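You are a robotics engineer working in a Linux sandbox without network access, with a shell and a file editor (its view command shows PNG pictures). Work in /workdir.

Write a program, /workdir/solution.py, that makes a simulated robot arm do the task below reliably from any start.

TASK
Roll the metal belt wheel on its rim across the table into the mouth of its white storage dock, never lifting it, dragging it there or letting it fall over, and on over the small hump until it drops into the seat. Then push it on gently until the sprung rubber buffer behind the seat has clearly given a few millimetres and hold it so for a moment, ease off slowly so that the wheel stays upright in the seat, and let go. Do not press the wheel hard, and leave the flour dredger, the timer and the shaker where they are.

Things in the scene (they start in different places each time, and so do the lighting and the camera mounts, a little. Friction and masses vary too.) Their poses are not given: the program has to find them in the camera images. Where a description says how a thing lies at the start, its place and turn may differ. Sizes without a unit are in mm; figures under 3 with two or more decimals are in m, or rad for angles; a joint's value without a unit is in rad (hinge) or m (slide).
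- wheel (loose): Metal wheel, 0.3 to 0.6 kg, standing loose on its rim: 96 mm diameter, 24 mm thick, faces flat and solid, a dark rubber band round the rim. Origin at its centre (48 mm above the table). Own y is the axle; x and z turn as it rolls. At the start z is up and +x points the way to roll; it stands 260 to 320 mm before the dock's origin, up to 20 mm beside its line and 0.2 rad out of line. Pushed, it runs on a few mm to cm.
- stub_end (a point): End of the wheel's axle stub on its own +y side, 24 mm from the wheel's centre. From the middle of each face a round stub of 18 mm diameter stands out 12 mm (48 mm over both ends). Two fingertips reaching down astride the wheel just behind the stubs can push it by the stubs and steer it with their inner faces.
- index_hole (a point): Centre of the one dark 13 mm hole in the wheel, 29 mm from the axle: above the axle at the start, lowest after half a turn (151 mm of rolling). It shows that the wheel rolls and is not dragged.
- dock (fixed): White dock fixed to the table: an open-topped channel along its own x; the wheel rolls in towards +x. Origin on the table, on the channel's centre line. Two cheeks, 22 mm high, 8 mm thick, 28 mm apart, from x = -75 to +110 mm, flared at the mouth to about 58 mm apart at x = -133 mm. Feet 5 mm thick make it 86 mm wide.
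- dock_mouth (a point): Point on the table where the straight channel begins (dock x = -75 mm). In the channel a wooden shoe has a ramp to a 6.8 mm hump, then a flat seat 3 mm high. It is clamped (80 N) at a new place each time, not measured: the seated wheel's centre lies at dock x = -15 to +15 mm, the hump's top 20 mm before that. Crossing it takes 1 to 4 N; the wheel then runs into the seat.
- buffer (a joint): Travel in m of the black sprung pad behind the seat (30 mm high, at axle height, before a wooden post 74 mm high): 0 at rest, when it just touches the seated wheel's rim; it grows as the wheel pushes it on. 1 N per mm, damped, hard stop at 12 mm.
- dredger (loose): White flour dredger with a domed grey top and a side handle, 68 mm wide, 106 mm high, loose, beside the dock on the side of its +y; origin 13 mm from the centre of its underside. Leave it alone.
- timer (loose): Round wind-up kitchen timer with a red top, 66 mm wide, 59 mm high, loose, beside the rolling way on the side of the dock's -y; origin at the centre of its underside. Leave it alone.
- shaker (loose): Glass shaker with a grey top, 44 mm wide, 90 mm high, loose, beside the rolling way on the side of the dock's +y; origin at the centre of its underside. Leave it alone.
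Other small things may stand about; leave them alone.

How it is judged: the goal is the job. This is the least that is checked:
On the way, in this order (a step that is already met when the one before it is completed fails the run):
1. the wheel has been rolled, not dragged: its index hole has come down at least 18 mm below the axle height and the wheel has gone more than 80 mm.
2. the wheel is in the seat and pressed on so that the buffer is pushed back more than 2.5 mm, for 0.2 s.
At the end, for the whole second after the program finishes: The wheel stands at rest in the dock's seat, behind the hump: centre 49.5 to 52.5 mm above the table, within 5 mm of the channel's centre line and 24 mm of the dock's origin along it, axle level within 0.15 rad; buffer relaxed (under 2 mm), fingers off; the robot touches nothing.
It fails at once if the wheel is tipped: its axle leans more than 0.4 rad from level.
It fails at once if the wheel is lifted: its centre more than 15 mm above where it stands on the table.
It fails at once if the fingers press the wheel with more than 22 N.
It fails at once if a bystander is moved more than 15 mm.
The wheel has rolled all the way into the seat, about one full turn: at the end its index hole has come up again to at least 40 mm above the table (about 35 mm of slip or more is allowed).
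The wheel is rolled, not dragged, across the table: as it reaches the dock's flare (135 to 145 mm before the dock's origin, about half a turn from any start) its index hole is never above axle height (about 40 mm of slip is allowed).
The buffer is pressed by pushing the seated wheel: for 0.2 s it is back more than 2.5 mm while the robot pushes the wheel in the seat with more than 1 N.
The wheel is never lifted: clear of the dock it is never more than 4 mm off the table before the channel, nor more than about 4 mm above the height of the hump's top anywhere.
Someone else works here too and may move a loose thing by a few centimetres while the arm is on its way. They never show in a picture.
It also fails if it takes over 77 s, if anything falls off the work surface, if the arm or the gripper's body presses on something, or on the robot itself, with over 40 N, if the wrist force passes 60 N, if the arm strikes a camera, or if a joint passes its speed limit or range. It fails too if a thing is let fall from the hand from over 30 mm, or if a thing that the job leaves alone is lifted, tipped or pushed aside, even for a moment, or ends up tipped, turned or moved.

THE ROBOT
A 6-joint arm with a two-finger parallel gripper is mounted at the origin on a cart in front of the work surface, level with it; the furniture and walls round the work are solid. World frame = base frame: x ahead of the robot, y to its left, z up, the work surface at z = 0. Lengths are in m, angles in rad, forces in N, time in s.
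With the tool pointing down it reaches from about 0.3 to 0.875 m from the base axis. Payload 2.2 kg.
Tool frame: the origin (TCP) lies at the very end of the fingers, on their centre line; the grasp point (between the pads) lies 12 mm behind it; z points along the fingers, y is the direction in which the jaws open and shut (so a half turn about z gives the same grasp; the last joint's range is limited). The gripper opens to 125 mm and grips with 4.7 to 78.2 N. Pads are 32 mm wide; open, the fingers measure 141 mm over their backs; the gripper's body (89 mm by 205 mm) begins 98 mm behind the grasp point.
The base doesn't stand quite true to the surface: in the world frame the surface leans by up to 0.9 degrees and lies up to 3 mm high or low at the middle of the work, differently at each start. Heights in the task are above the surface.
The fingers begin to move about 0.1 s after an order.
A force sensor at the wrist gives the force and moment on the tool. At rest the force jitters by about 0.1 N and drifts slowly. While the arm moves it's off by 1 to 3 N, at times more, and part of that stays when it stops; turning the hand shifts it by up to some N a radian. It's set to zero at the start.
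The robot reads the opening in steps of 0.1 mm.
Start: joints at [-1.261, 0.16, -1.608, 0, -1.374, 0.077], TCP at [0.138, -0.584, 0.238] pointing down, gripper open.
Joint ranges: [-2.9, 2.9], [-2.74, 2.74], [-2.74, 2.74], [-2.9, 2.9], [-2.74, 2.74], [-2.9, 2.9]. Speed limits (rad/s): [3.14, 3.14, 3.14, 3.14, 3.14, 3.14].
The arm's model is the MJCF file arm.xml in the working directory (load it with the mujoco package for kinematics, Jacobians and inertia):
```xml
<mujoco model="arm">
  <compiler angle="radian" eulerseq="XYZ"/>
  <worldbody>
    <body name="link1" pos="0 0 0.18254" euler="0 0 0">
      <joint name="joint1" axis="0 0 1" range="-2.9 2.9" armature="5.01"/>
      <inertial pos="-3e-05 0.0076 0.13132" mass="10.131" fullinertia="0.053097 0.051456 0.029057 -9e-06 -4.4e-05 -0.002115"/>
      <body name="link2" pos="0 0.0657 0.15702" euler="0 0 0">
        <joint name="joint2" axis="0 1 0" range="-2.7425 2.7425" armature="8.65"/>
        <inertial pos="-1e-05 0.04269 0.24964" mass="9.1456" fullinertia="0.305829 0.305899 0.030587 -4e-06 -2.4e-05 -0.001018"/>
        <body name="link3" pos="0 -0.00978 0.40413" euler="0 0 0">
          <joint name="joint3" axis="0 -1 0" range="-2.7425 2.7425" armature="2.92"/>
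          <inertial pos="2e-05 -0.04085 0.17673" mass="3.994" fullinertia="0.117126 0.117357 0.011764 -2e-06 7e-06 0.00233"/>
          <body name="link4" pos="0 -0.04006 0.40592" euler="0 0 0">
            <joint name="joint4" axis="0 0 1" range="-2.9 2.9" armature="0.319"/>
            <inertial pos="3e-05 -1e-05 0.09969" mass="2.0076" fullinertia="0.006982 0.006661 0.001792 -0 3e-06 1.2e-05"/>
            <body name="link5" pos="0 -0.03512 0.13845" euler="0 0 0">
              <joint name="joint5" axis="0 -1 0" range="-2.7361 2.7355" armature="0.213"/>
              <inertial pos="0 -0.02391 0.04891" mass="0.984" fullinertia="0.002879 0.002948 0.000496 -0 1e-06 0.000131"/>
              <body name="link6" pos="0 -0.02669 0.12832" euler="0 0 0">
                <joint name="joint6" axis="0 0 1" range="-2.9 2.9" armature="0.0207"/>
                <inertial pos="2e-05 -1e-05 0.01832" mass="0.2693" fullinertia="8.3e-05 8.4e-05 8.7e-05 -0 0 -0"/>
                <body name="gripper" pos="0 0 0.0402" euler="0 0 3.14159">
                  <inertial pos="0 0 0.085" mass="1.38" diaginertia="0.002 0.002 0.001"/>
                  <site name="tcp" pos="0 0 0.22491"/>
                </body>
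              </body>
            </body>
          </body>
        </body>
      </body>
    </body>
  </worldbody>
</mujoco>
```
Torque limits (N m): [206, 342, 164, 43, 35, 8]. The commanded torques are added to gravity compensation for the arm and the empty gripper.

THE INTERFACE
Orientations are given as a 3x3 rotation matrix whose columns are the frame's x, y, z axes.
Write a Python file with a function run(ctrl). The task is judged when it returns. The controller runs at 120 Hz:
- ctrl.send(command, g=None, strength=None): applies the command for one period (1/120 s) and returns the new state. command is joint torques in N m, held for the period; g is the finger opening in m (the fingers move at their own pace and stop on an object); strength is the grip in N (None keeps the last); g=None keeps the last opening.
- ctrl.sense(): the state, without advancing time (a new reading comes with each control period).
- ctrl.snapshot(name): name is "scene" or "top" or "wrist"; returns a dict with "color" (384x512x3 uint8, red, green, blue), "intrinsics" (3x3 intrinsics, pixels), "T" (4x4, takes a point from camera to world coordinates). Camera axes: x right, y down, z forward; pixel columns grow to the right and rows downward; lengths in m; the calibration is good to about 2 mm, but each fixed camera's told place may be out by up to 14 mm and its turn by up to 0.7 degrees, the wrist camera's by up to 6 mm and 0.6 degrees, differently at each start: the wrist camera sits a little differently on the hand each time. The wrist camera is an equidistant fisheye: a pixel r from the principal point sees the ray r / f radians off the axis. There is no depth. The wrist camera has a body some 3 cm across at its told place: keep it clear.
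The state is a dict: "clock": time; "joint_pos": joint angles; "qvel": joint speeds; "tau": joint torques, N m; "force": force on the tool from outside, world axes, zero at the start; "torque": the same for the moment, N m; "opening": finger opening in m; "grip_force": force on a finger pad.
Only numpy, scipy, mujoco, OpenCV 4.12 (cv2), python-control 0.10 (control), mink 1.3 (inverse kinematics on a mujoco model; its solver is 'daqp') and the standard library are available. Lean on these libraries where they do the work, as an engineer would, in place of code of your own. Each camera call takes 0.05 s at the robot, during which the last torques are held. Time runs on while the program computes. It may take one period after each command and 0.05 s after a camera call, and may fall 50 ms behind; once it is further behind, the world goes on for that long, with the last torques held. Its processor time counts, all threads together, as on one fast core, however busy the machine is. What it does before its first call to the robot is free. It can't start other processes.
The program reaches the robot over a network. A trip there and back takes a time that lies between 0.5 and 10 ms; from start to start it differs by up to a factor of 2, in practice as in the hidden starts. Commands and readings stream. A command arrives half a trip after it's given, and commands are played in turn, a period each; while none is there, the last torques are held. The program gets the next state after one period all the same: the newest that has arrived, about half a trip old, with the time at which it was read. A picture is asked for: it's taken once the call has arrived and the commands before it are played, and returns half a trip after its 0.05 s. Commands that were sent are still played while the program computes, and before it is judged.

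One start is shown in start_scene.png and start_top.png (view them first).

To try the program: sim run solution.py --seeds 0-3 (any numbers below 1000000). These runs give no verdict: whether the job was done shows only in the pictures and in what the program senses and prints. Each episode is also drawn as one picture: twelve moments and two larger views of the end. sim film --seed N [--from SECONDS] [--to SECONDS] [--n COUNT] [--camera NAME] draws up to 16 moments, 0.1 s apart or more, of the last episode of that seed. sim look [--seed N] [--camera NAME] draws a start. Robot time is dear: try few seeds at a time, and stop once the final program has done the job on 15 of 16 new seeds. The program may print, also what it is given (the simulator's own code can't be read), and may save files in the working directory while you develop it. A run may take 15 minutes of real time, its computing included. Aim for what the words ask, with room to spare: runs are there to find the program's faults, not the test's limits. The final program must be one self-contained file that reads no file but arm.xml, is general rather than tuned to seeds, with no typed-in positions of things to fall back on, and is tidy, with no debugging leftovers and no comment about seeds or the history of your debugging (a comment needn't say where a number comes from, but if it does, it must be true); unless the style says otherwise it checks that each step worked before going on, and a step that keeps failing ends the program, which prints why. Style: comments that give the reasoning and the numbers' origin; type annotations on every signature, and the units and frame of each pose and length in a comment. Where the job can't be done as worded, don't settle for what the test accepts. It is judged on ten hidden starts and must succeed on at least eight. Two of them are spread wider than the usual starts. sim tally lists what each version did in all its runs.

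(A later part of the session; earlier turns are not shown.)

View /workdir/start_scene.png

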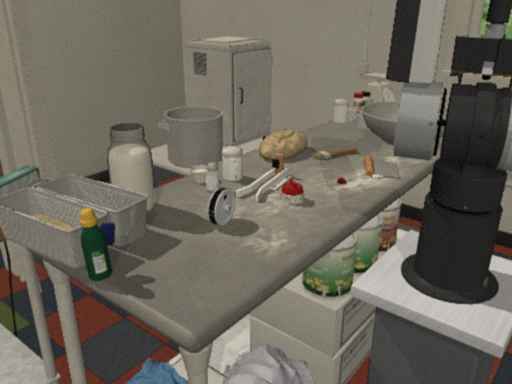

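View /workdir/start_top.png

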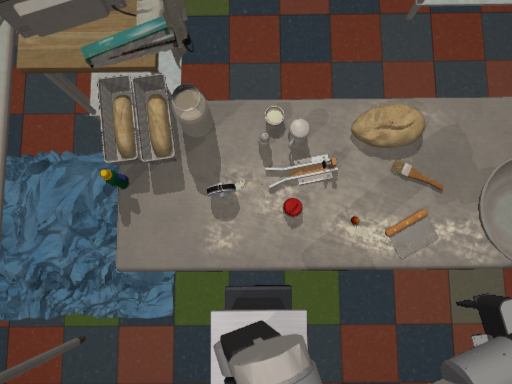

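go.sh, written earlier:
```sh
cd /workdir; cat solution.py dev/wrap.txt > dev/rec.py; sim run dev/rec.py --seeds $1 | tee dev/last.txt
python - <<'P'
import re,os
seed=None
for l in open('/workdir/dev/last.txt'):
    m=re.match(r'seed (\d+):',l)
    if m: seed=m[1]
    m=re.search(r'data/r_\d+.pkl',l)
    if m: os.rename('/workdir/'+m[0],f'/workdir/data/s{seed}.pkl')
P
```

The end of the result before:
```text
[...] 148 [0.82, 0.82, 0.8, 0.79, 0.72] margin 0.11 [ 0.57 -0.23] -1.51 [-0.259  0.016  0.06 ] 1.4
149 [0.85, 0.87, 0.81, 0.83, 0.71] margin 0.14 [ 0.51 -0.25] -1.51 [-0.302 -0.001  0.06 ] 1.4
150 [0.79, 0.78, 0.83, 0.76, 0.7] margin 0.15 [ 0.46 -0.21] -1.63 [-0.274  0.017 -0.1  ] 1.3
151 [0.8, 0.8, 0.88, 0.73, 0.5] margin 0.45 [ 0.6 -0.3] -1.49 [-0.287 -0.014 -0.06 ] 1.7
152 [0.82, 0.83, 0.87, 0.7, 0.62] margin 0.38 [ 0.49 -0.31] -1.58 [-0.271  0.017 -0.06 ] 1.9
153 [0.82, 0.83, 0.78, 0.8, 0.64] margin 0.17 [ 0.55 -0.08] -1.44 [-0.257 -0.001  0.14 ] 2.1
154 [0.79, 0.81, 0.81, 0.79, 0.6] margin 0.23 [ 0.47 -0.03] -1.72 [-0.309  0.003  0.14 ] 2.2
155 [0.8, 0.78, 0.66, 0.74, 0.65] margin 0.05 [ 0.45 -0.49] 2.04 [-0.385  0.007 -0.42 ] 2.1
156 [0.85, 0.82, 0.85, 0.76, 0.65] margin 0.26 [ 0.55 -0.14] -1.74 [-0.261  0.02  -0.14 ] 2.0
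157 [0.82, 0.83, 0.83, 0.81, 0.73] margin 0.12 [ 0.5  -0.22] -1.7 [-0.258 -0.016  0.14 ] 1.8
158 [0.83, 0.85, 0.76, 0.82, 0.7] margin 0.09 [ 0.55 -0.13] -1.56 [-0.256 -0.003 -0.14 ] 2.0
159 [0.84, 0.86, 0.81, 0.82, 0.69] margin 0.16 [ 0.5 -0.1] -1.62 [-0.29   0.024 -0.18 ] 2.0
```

```bash
cd /workdir; python - <<'E'
s=open('solution.py').read()
def rep(a,b):
    global s
    assert s.count(a)==1,(s.count(a),a); s=s.replace(a,b)
def between(a,b,new):
    global s
    i=s.index(a); j=s.index(b,i); s=s[:i]+new+s[j:]
between("def search_plane(","# ------------------------------------------------------------------------ edge",'''def search_plane(picture: Picture, world_from_plane: Array, radius: float, cell: float,
                 yaws: Array, score_of: Callable[[Array, float], Array]) -> tuple[Array, float]:
    """The best world pose and score of a thing within radius (m) of a plane's origin.

    The picture is laid out on the plane in cells (m) as three maps: log blue, woodiness,
    and blackness of things under 36 mm wide (the band, but not floor tiles or most
    shadows). score_of(maps, cell) rates each cell as the origin of the thing lying along
    the rows; it is given the maps turned by each of the yaws (rad).
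    """
    x, y = grid((-radius, radius), (-radius, radius), cell)
    colours = picture.colours_at(transform(world_from_plane, np.dstack([x, y, 0 * x])))
    square = np.ones((round(0.018 / cell) * 2 + 1,) * 2)
    black = cv2.morphologyEx(log_brightness(colours), cv2.MORPH_BLACKHAT, square)
    maps = np.dstack([np.log(colours[..., 2] + 10), woodiness(colours), np.clip(black - 0.3, 0, 1)])
    best_pose, best_score = world_from_plane, -np.inf
    for yaw in yaws:
        turn = cv2.getRotationMatrix2D((radius / cell, radius / cell), np.degrees(yaw), 1.0)
        turned = cv2.warpAffine(maps, turn, x.shape, borderMode=cv2.BORDER_REPLICATE)
        _, peak, _, at = cv2.minMaxLoc(score_of(turned, cell))
        if peak > best_score:
            best_pose = world_from_plane @ pose(yaw=yaw) @ pose(*(np.array(at) * cell - radius))
            best_score = peak
    return best_pose, best_score


def correlate(seen: Array, pattern: Array, x: Array, y: Array) -> Array:
    """Correlation of a map with a pattern drawn on the grid x, y, by its origin's cell."""
    inner = cv2.matchTemplate(seen, pattern.astype(np.float32), cv2.TM_CCOEFF_NORMED)
    row, column = np.abs(y[:, 0]).argmin(), np.abs(x[0]).argmin()
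    return np.pad(inner, ((row, x.shape[0] - 1 - row), (column, x.shape[1] - 1 - column)))


def dock_score(maps: Array, cell: float) -> Array:
    """For search_plane: likeness (up to 1) to a white dock with a wooden strip in it."""
    x, y = grid((-0.144, 0.121), (-0.056, 0.057), cell)  # the dock with a rim of table
    side = np.abs(y) - FLARE_SPREAD * np.clip((x - MOUTH_X) / (FLARE_X - MOUTH_X), 0, None)
    cheeks = (side > CHEEK_INNER) & (side < CHEEK_OUTER) & (x > FLARE_X) & (x < DOCK_END_X)
    feet = (side > CHEEK_INNER) & (side < FOOT_OUTER) & (x > FOOT_X[0]) & (x < FOOT_X[1])
    shoe = (side < CHEEK_INNER) & (x > -SHOE_TO_SEAT) & (x < DOCK_END_X)
    return (correlate(maps[..., 0], 1.0 * (cheeks | feet) - shoe, x, y)
            + correlate(maps[..., 1], shoe - 0.3 * (cheeks | feet), x, y)) / 2


def band_score(maps: Array, cell: float) -> Array:
    """For search_plane: how much of a band's outline is thin and black (up to 1)."""
    return cv2.blur(maps[..., 2], (round(0.040 / cell) * 2 + 1, round(0.008 / cell) * 2 + 1))


def wheel_score(maps: Array, cell: float) -> Array:
    """For search_plane: likeness (up to 2) to the band from above, a black bar."""
    x, y = grid((-0.060, 0.061), (-0.020, 0.021), cell)
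    bar = (np.abs(x) < 0.043) & (np.abs(y) < BAND_HALF_WIDTH)
    return correlate(maps[..., 0], -1.0 * bar, x, y) + band_score(maps, cell)


def layout_score(maps: Array, cell: float) -> Array:
    """For search_plane: likeness (up to 1.3) to a dock with a wheel before its mouth.

    From afar the dock alone looks the same end for end, and much like a wooden handle.
    """
    leeway = np.ones((round(0.100 / cell), round(0.140 / cell)))  # across and along, m
    wheel_near = cv2.dilate(np.minimum(band_score(maps, cell), 0.3), leeway)
    behind = round(-START_X / cell)
    return dock_score(maps, cell) + np.pad(wheel_near[:, :-behind], ((0, 0), (behind, 0)))


def search_table(picture: Picture) -> Array:
    """Rough world pose of the dock in a picture of the whole table."""
    # The search covers the table in front of the robot, to beyond the arm's reach.
    found, score = search_plane(picture, pose(x=0.55, z=CHEEK_HEIGHT / 2), 0.55, 0.004,
                                np.arange(-np.pi, np.pi, 0.07), layout_score)
    if score < 0.7:
        raise StepFailed(f"no dock and wheel in the top picture (best score {score:.2f})")
    return found @ pose(z=-CHEEK_HEIGHT / 2)


def search_wheel(picture: Picture, world_from_dock: Array, near: Array) -> Array:
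    """Rough wheel state (see wheel_pose) within some 0.1 m of near (dock x, y; m)."""
    # The band is matched at a height between that of its top and that of its ends.
    found, _ = search_plane(picture, world_from_dock @ pose(*near, 0.08), 0.15, 0.002,
                            np.arange(-0.7, 0.71, 0.04), wheel_score)
    dock_from_wheel = np.linalg.inv(world_from_dock) @ found
    return np.array([*dock_from_wheel[:2, 3], WHEEL_RADIUS, 0.0, yaw_of(dock_from_wheel)])


''')
between("    rough_dock, _ = search_dock(corr","    for reach in (5, 3, 2)",'''    found, _ = search_plane(corrected, rough_dock @ pose(z=CHEEK_HEIGHT / 2), 0.19, 0.0016,
                            np.arange(-0.15, 0.151, 0.015), dock_score)
    rough_dock = found @ pose(z=-CHEEK_HEIGHT / 2)
''')
rep("guess, _ = search_wheel","guess = search_wheel")
open('solution.py','w').write(s)
E
cat > dev/tops.py <<'E'
import sys,glob; sys.path.insert(0,'.')
import pickle,numpy as np,solution as S,cv2,time
cv2.setNumThreads(1)
p=pickle.load(open('data/s0.pkl','rb'))[1][1]
ol=S.layout_score; pk=[]
def ls(m,c):
    r=ol(m,c); pk.append(r.max()); return r
S.layout_score=ls;yaws=np.arange(-np.pi,np.pi,.07);R=[]
for f in sorted(glob.glob('tops/*.png')):
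    pk.clear();pic=S.Picture(np.ascontiguousarray(cv2.imread(f)[...,::-1]),p['intrinsics'],False,p['world_from_camera'],np.eye(4),.1)
    t=time.time();D=S.search_table(pic);t=time.time()-t;y=S.yaw_of(D);a=np.array(pk);o=np.where(abs(yaws-y)>.4,a,0)
    R.append((round(a.max()-o.max(),2),f[5:8],round(a.max(),2),round(yaws[o.argmax()],2),*D[:2,3].round(2),round(y,2),round(t,1)))
R.sort()
for r in R[:10]:print(*r)
A=np.array([r[2:] for r in R]);print(A.min(0),A.max(0))
E
python dev/tops.py
cat > dev/wm.py <<'E'
import sys; sys.path.insert(0,'.')
import pickle,numpy as np,solution as S,cv2
mk=lambda p:S.Picture(*[p[k] for k in ['color','intrinsics','fisheye','world_from_camera','world_from_tool','opening']])
ow=S.wheel_score
for s in sys.argv[1:]:
    L,P,D=pickle.load(open(f'data/s{s}.pkl','rb'));out=[]
    for p in [p for p in P if 'wheel' in p][:4]:
        w=p['wheel'];S.wheel_score=ow;g=S.search_wheel(mk(p),p['frame'],w[:2]);pl=p['frame']@S.pose(*w[:2],.08);ys=np.arange(-.7,.71,.04)
        b=S.search_plane(mk(p),pl,.15,.002,ys,ow)[1]
        def other(m,c):
            r=ow(m,c);r[62:88,55:95]=0;return r
        out.append('%.2f/%.2f %s'%(b,S.search_plane(mk(p),pl,.15,.002,ys,other)[1],((g-w)[[0,1,4]]*1e3).round()))
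    print(s,out)
E
python dev/wm.py 0 1 2 3 4 5;sed -i 's/\]))\[0\]/]))/g' dev/off.py; python dev/off.py 0 1 2 3 4 5
```

```text
0.11 141 1.04 1.48 0.47 -0.01 -1.67 2.2
0.12 108 1.12 1.48 0.53 -0.09 -1.67 1.3
0.13 104 1.12 1.41 0.48 -0.05 -1.74 0.9
0.13 109 1.14 1.48 0.48 -0.04 -1.67 1.3
0.13 119 1.14 1.48 0.47 -0.01 -1.67 2.0
0.14 154 1.07 1.41 0.47 -0.03 -1.74 1.7
0.15 126 1.07 1.76 0.63 -0.14 -1.39 1.6
0.19 100 1.03 1.41 0.53 -0.06 -1.74 1.4
0.19 115 0.95 1.69 0.5 -0.06 -1.46 1.4
0.21 118 1.08 1.41 0.48 -0.08 -1.67 1.7
[ 0.94999999 -1.11        0.46       -0.31       -1.74        0.9       ] [ 1.14999998  2.11        0.65       -0.01       -1.39        2.2       ]
0 ['1.79/1.01 [-2.  2.  2.]', '1.78/1.34 [-0.  2.  2.]', '1.79/1.13 [2. 2. 1.]', '1.67/1.04 [2. 2. 1.]']
1 ['1.50/1.38 [-2.  4.  1.]', '1.53/1.37 [-2.  4.  0.]', '1.58/1.18 [-2.  4.  1.]', '1.43/0.96 [-0.  4.  0.]']
2 ['1.82/1.09 [  2.   2. -10.]', '1.76/1.28 [  5.   3. -49.]', '1.79/1.08 [  3.   4. -49.]', '1.70/1.03 [  2.   4. -11.]']
3 ['1.61/1.20 [-0.  2.  7.]', '1.64/1.27 [  2.   2. -32.]', '1.65/1.09 [  2.   2. -33.]', '1.52/1.04 [  4.   2. -34.]']
4 ['1.71/0.92 [-0.  2. -8.]', '1.73/0.92 [ 2.  2. -9.]', '1.76/0.89 [ 4.  3. -9.]', '1.57/0.87 [  4.   3. -11.]']
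5 ['1.78/1.08 [ 2.  2. -1.]', '1.73/1.11 [2. 2. 1.]', '1.73/0.99 [2. 2. 1.]', '1.54/0.99 [ 4.  1. -1.]']
0 scores [1.06, 0.7, 1.77, 1.45] share 0.74 wheel share 0.92 seat 10.8 hover [-264.6    4.5   49.9   -4.1   17.2] moved [ 0.6 -8.1 77.2] z [48.1 48.3 48.6 48.1 48. ] seated [10.2 -0.4 50.6 -5.6 -1.6] slip [-2.9  3.7]
1 scores [1.06, 0.78, 1.47, 1.48] share 0.93 wheel share 0.93 seat -5.2 hover [-294.1   13.4   53.1   -6.5   19.6] moved [-9.9  1.3 -0.4] z [48.  48.1 48.9 48.7 49.3] seated [-5.4  0.2 52.4 -0.8  2.8] slip [-1.6  2.5]
2 scores [1.07, 0.62, 1.85, 1.54] share 0.91 wheel share 0.94 seat 3.8 hover [-275.3  -12.2   52.1   -3.7  -89.8] moved [-6.   2.  10.2] z [48.6 48.7 49.  48.4 48.4] seated [ 3.9  0.  51.3 -2.1 -2.7] slip [-2.1  2.8]
3 scores [1.11, 0.68, 1.61, 1.53] share 0.86 wheel share 0.89 seat -11.2 hover [-294.     0.3   47.4   -2.7   92.8] moved [-20.   -0.6  32.8] z [48.1 48.5 48.1 48.1 48.1] seated [-11.3   0.2  50.5  -6.4   0.7] slip [-0.9  2.9]
4 scores [1.07, 0.73, 1.68, 1.5] share 0.84 wheel share 0.93 seat 4.3 hover [-297.1   12.    50.     0.   148. ] moved [-5.1 -1.9  8. ] z [48.4 48.1 48.3 48.5 48.4 48.3] seated [ 3.7  0.4 50.6 -1.1 -3.6] slip [-3.7  2.1]
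5 scores [1.05, 0.73, 1.81, 1.57] share 0.94 wheel share 0.94 seat -12.2 hover [-296.4   -3.4   50.5   -7.1 -179. ] moved [-11.6   1.6   1. ] z [48.9 48.9 48.8 48.4 48.5 48.2] seated [-12.7   0.3  50.   -2.7  -6.3] slip [-4.   3.4]
```

```bash
cd /workdir; python - <<'E'
s=open('solution.py').read()
def rep(a,b):
    global s
    assert s.count(a)==1,(s.count(a),a); s=s.replace(a,b)
rep('''    colours = picture.colours_at(transform(world_from_plane, np.dstack([x, y, 0 * x])))
''','''    cells = np.dstack([x, y, 0 * x])
    colours = picture.colours_at(transform(world_from_plane, cells))
''')
rep('''square)
''','''square)
    if picture.fisheye:  # the fingers are thin and black too
        camera_from_plane = np.linalg.inv(picture.world_from_camera) @ world_from_plane
        black[picture.hidden(transform(camera_from_plane, cells.reshape(-1, 3))).reshape(x.shape)] = 0
''')
rep("cell), 0.3), leeway)","cell), 0.5), leeway)")
rep("(up to 1.3)","(up to 1.5)")
rep('''        self.arm = arm
''','''        self.arm = arm
        self.home = arm.place  # world frame; out of the top camera's view of the table
''')
rep('''        arm.set_frame(np.eye(4))
        arm.mount_correction = np.eye(4)
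''','')
rep('''    def standing_height(''','''    def start_over(self) -> None:
        """Forget the survey and go back to where the hand started."""
        arm = self.arm
        arm.set_frame(np.eye(4))
        arm.mount_correction = np.eye(4)
        arm.move([*arm.place[:2], self.home[2], arm.place[3]])
        arm.move(self.home)

    def standing_height(''')
rep("[job.survey], job.withdraw)","[job.survey], job.start_over)")
open('solution.py','w').write(s)
E
python dev/tops.py; python dev/wm.py 0 1 2 3; sed -i "s/L=L\[L\[:,0\]>t0\]/L=L[(L[:,0]>t0)\&(L[:,0]<W[-1]['t'])]/" dev/plot.py;  bash dev/go.sh 6-9; python dev/plot.py 6 7 8 9; python dev/off.py 6 7 8 9
```

View /workdir/l.png

```text
0.19 115 0.95 1.69 0.5 -0.06 -1.46 1.9
0.21 100 1.05 1.41 0.53 -0.06 -1.74 1.7
0.25 158 1.1 1.62 0.55 -0.13 -1.53 1.5
0.26 133 1.12 1.62 0.54 -0.15 -1.53 1.6
0.27 146 1.03 2.11 0.49 -0.2 -1.6 1.7
0.31 116 1.14 1.76 0.59 -0.21 -1.46 2.0
0.31 141 1.24 1.48 0.47 -0.01 -1.67 1.8
0.31 151 1.02 1.69 0.6 -0.3 -1.46 1.6
0.32 108 1.32 1.48 0.53 -0.09 -1.67 1.8
0.33 104 1.32 1.41 0.48 -0.05 -1.74 1.3
[ 0.94999999 -2.09        0.46       -0.31       -1.74        0.9       ] [ 1.34000003  3.09        0.65       -0.01       -1.39        2.        ]
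0 ['1.79/1.01 [-2.  2.  2.]', '1.78/1.10 [-0.  2.  2.]', '1.79/1.05 [2. 2. 1.]', '1.67/0.99 [2. 2. 1.]']
1 ['1.50/0.82 [-2.  4.  1.]', '1.53/0.99 [-2.  4.  0.]', '1.58/0.91 [-2.  4.  1.]', '1.43/0.87 [-0.  4.  0.]']
2 ['1.82/1.09 [  2.   2. -10.]', '1.76/1.16 [  5.   3. -49.]', '1.79/1.08 [  3.   4. -49.]', '1.70/1.03 [  2.   4. -11.]']
3 ['1.61/0.98 [-0.  2.  7.]', '1.64/0.95 [  2.   2. -32.]', '1.65/0.86 [  2.   2. -33.]', '1.52/0.85 [  4.   2. -34.]']
seed 6: ran (55.05 s, 0.31 s of it while the program computed)
  peaks (forces smoothed over 0.04 s; joint_speed as a share of its limit): {'wrist_N': 10.13, 'joint_speed': 0.63}
  printed:
    dock at [ 5.372e-01 -1.464e-01 -2.000e-04] m, yaw -1.620 rad; seat at 15.3 mm
    astride the wheel at [-282.1    7.3] mm, 0.072 rad out of line
    seated at [15.3  0.2 50.8] mm after 298 mm, with -2 mm of slip
    pressed 5.2 mm with 8.1 N
    left at [15.1  0.3 49.1] mm, leaning -0.010 rad
    done after 50.5 s
    data/r_2204442.pkl
seed 7: ran (53.57 s, 0.23 s of it while the program computed)
  peaks (forces smoothed over 0.04 s; joint_speed as a share of its limit): {'wrist_N': 12.53, 'joint_speed': 0.63}
  printed:
    dock at [ 5.357e-01 -4.210e-02 -4.000e-04] m, yaw -1.678 rad; seat at -4.7 mm
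    astride the wheel at [-267.5  -19.5] mm, 0.119 rad out of line
    seated at [-5.   0.4 50.3] mm after 265 mm, with -1 mm of slip
    pressed 5.2 mm with 9.1 N
    left at [-5.3  0.5 48.4] mm, leaning 0.001 rad
    done after 49.0 s
    data/r_2204628.pkl
seed 8: ran (55.52 s, 0.33 s of it while the program computed)
  peaks (forces smoothed over 0.04 s; joint_speed as a share of its limit): {'wrist_N': 13.5, 'joint_speed': 0.62}
  printed:
    dock at [ 0.4713 -0.2475 -0.0025] m, yaw -1.455 rad; seat at 11.3 mm
    astride the wheel at [-297.1   -2.5] mm, -0.156 rad out of line
    seated at [11.4  0.2 51.6] mm after 309 mm, with -2 mm of slip
    pressed 5.0 mm with 8.6 N
    left at [11.2  0.4 50. ] mm, leaning -0.006 rad
    done after 51.0 s
    data/r_2206499.pkl
seed 9: ran (53.88 s, 0.28 s of it while the program computed)
  peaks (forces smoothed over 0.04 s; joint_speed as a share of its limit): {'wrist_N': 14.99, 'joint_speed': 0.61}
  printed:
    dock at [ 0.611  -0.2024 -0.0029] m, yaw -1.460 rad; seat at 6.8 mm
    astride the wheel at [-265.5   14.1] mm, -0.188 rad out of line
    seated at [ 6.7 -0.1 51.8] mm after 274 mm, with -3 mm of slip
    pressed 4.8 mm with 9.5 N
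    left at [ 6.9  0.2 51.8] mm, leaning -0.003 rad
    done after 49.3 s
    data/r_2206271.pkl
seed 6 drawn, picture: /workdir/pics/film_13_6.png
seed 7 drawn, picture: /workdir/pics/film_13_7.png
seed 8 drawn, picture: /workdir/pics/film_13_8.png
seed 9 drawn, picture: /workdir/pics/film_13_9.png
4 run
6 cpu 0.03571743499999869 gaps [0.1667 0.25   0.2584]
7 cpu 0.045924831000000665 gaps [0.1667 0.25   0.2584]
8 cpu 0.0415212899999986 gaps [0.1667 0.25   0.2584]
9 cpu 0.04209963099999925 gaps [0.1667 0.25   0.2584]
6 scores [1.09, 0.74, 1.72, 1.18] share 0.92 wheel share 0.94 seat 15.3 hover [-281.8    7.6   49.3   -7.4   70.9] moved [ 2.5 -4.6 50.9] z [48.6 48.8 49.1 48.9 48.7 48.7] seated [15.3  0.2 50.8 -6.7 -1.4] slip [-2.5  1.2]
7 scores [1.31, 0.76, 1.77, 1.49] share 0.92 wheel share 0.93 seat -4.7 hover [-267.2  -19.3   48.5   -1.8  118.3] moved [-12.3  -1.4  58.3] z [49.2 49.1 49.  48.8 48.5 48.5] seated [-5.   0.4 50.3  0.6 -2.9] slip [-2.7  3.1]
8 scores [1.26, 0.65, 1.81, 1.53] share 0.84 wheel share 0.93 seat 11.3 hover [-296.2   -2.4   51.4   -7.8 -158.4] moved [ 4.8  1.7 21.6] z [48.4 48.6 48.7 49.  49.  49.2] seated [11.4  0.2 51.6 -6.2 -0.5] slip [-1.9  4.2]
9 scores [1.25, 0.71, 1.43, 1.45] share 0.91 wheel share 0.90 seat 6.8 hover [-264.9   14.1   50.8  -11.1 -189.3] moved [-0.8 -0.6 30.7] z [47.9 47.8 48.2 48.3 48.5 48.7] seated [ 6.7 -0.1 51.8 -6.  -0.8] slip [-5.7  2.6]
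```

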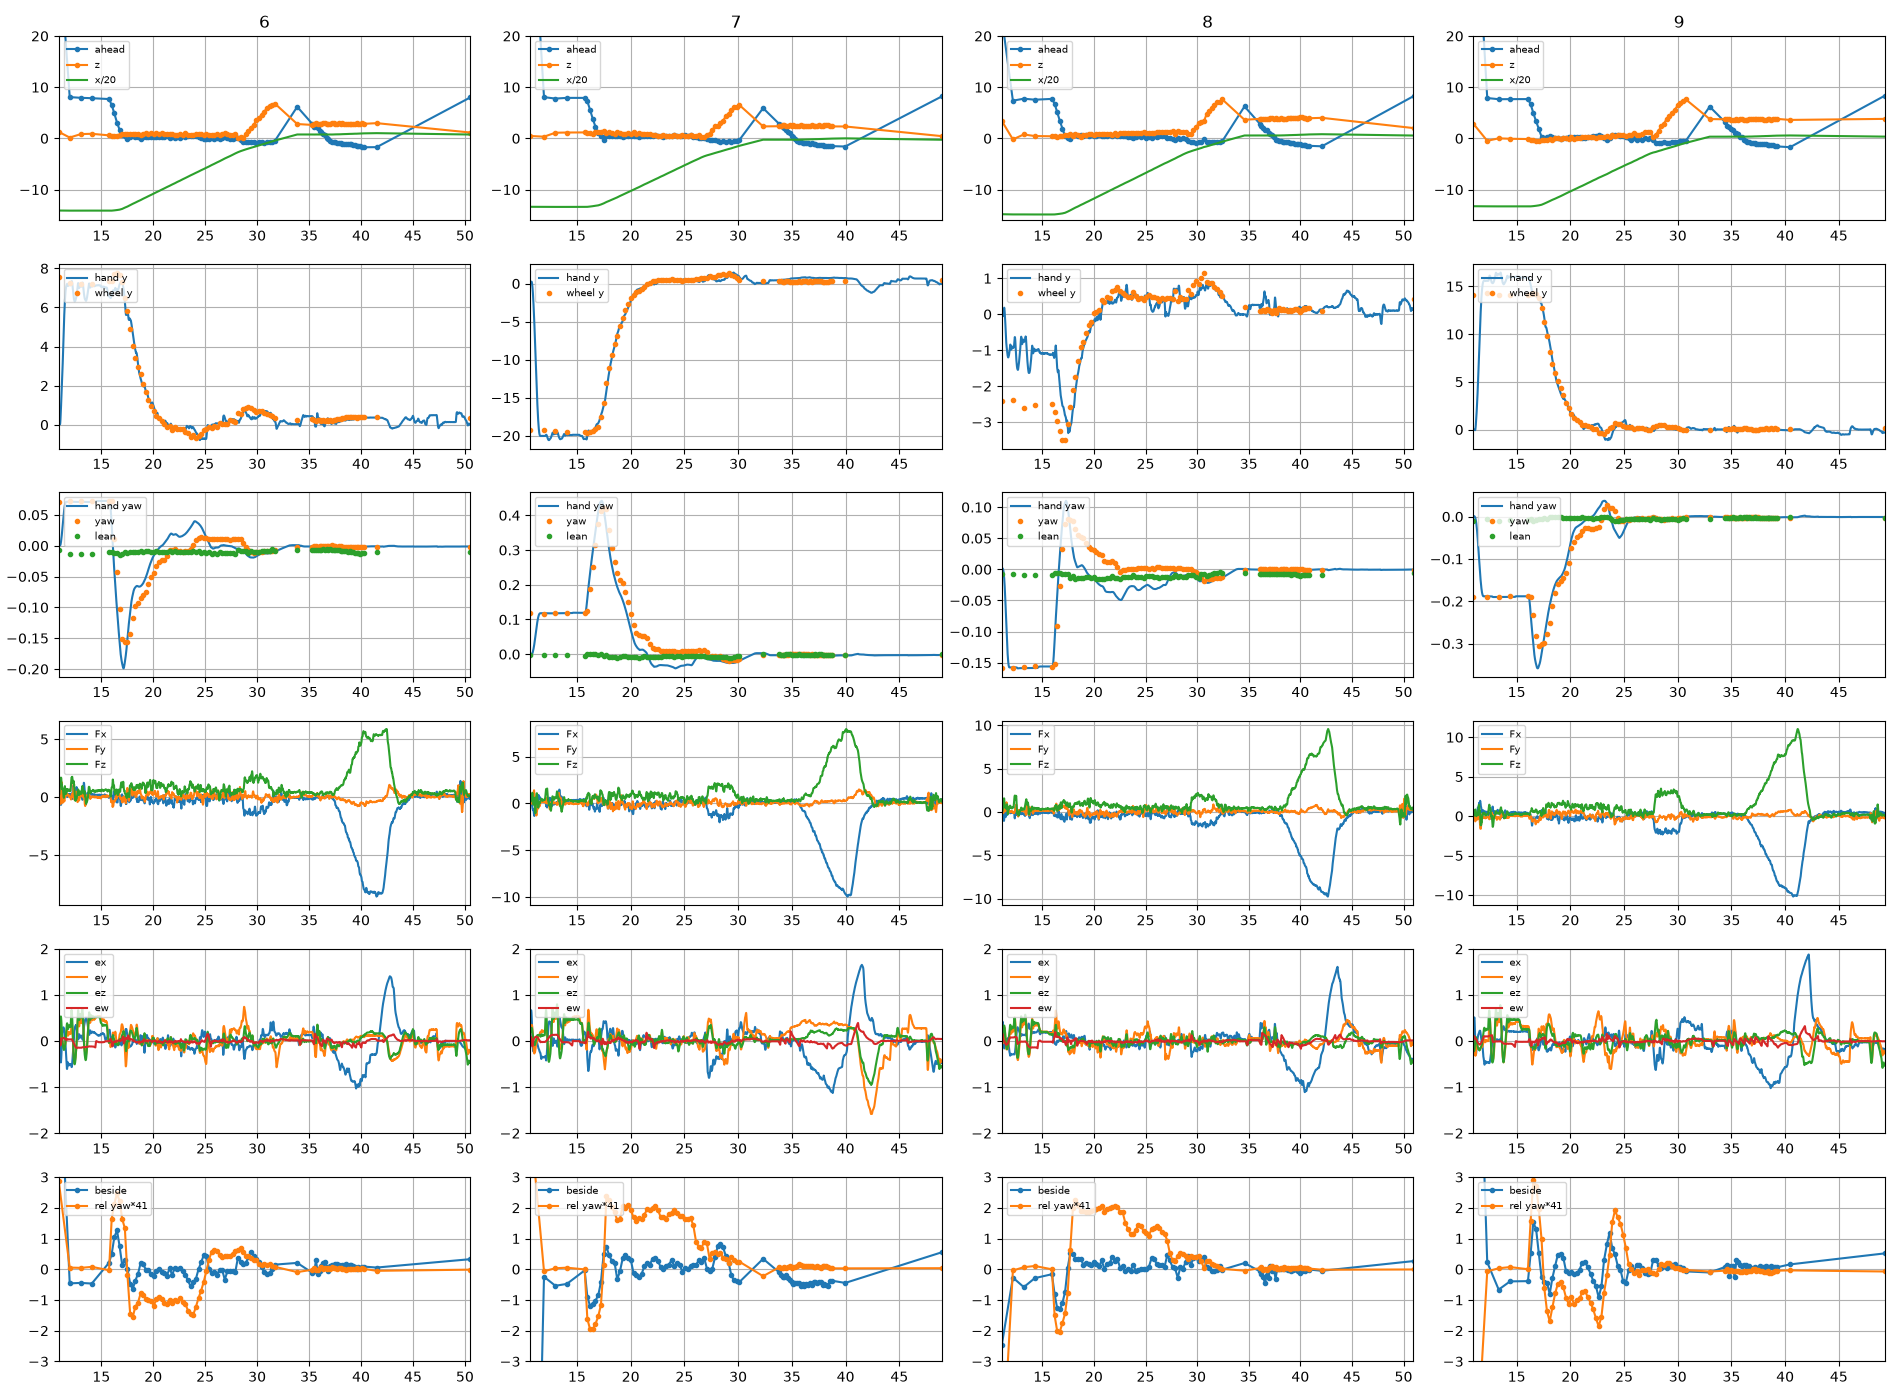

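```bash
cd /workdir; cat > dev/buf.py <<'E'
import sys; sys.path.insert(0,'.')
import pickle,numpy as np,solution as S,cv2
mk=lambda p:S.Picture(*[p[k] for k in ['color','intrinsics','fisheye','world_from_camera','world_from_tool','opening']])
rows=[];strips=[]
for s in sys.argv[1:]:
    L,P,D=pickle.load(open(f'data/s{s}.pkl','rb'));W=[p for p in P if 'wheel' in p];rx=W[-1]['wheel'][0]
    Z=[p for p in W if p['wheel'][0]>rx-.003];o=[];st=[]
    for p in (Z[0],Z[-2],Z[-1]):
        x,y=S.grid((rx+.04,rx+.10),(-.02,.02),.0001);c=mk(p).colours_at(S.transform(D,np.dstack([x,y,0*x+.064])));g=c[170:230].mean((0,2))
        d=g[10:]-g[:-10];i=110+np.argmax(d[110:290]);o.append((x[0,i+5]-rx)*1e3);st.append(cv2.resize(c.astype('uint8')[...,::-1],None,fx=.4,fy=.4))
    print(s,'wheel travel %.1f'%((Z[-2]['wheel'][0]-Z[0]['wheel'][0])*1e3),'pad far edge rest/pressed/end',np.round(o,1),'buffer travel %.1f'%(o[1]-o[0]))
    a,b=P[1]['color'][90:282,160:376],P[-1]['color'][90:282,160:376]
    rows.append(np.vstack([a[...,::-1],b[...,::-1],cv2.absdiff(a,b)]+[q[:,:216] for q in st]))
cv2.imwrite('m.png',cv2.resize(np.hstack(rows),None,fx=1.3,fy=1.3))
E
python dev/buf.py 4 5 6 7 8 9
```

View /workdir/m.png

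```text
4 wheel travel 5.8 pad far edge rest/pressed/end [56.1 61.8 56.8] buffer travel 5.7
5 wheel travel 5.6 pad far edge rest/pressed/end [56.7 62.2 56.7] buffer travel 5.5
6 wheel travel 5.2 pad far edge rest/pressed/end [56.3 61.8 57. ] buffer travel 5.5
7 wheel travel 5.2 pad far edge rest/pressed/end [56.5 61.7 56.5] buffer travel 5.2
8 wheel travel 5.0 pad far edge rest/pressed/end [56.5 61.5 56.8] buffer travel 5.0
9 wheel travel 4.8 pad far edge rest/pressed/end [56.3 60.9 56.9] buffer travel 4.6
```

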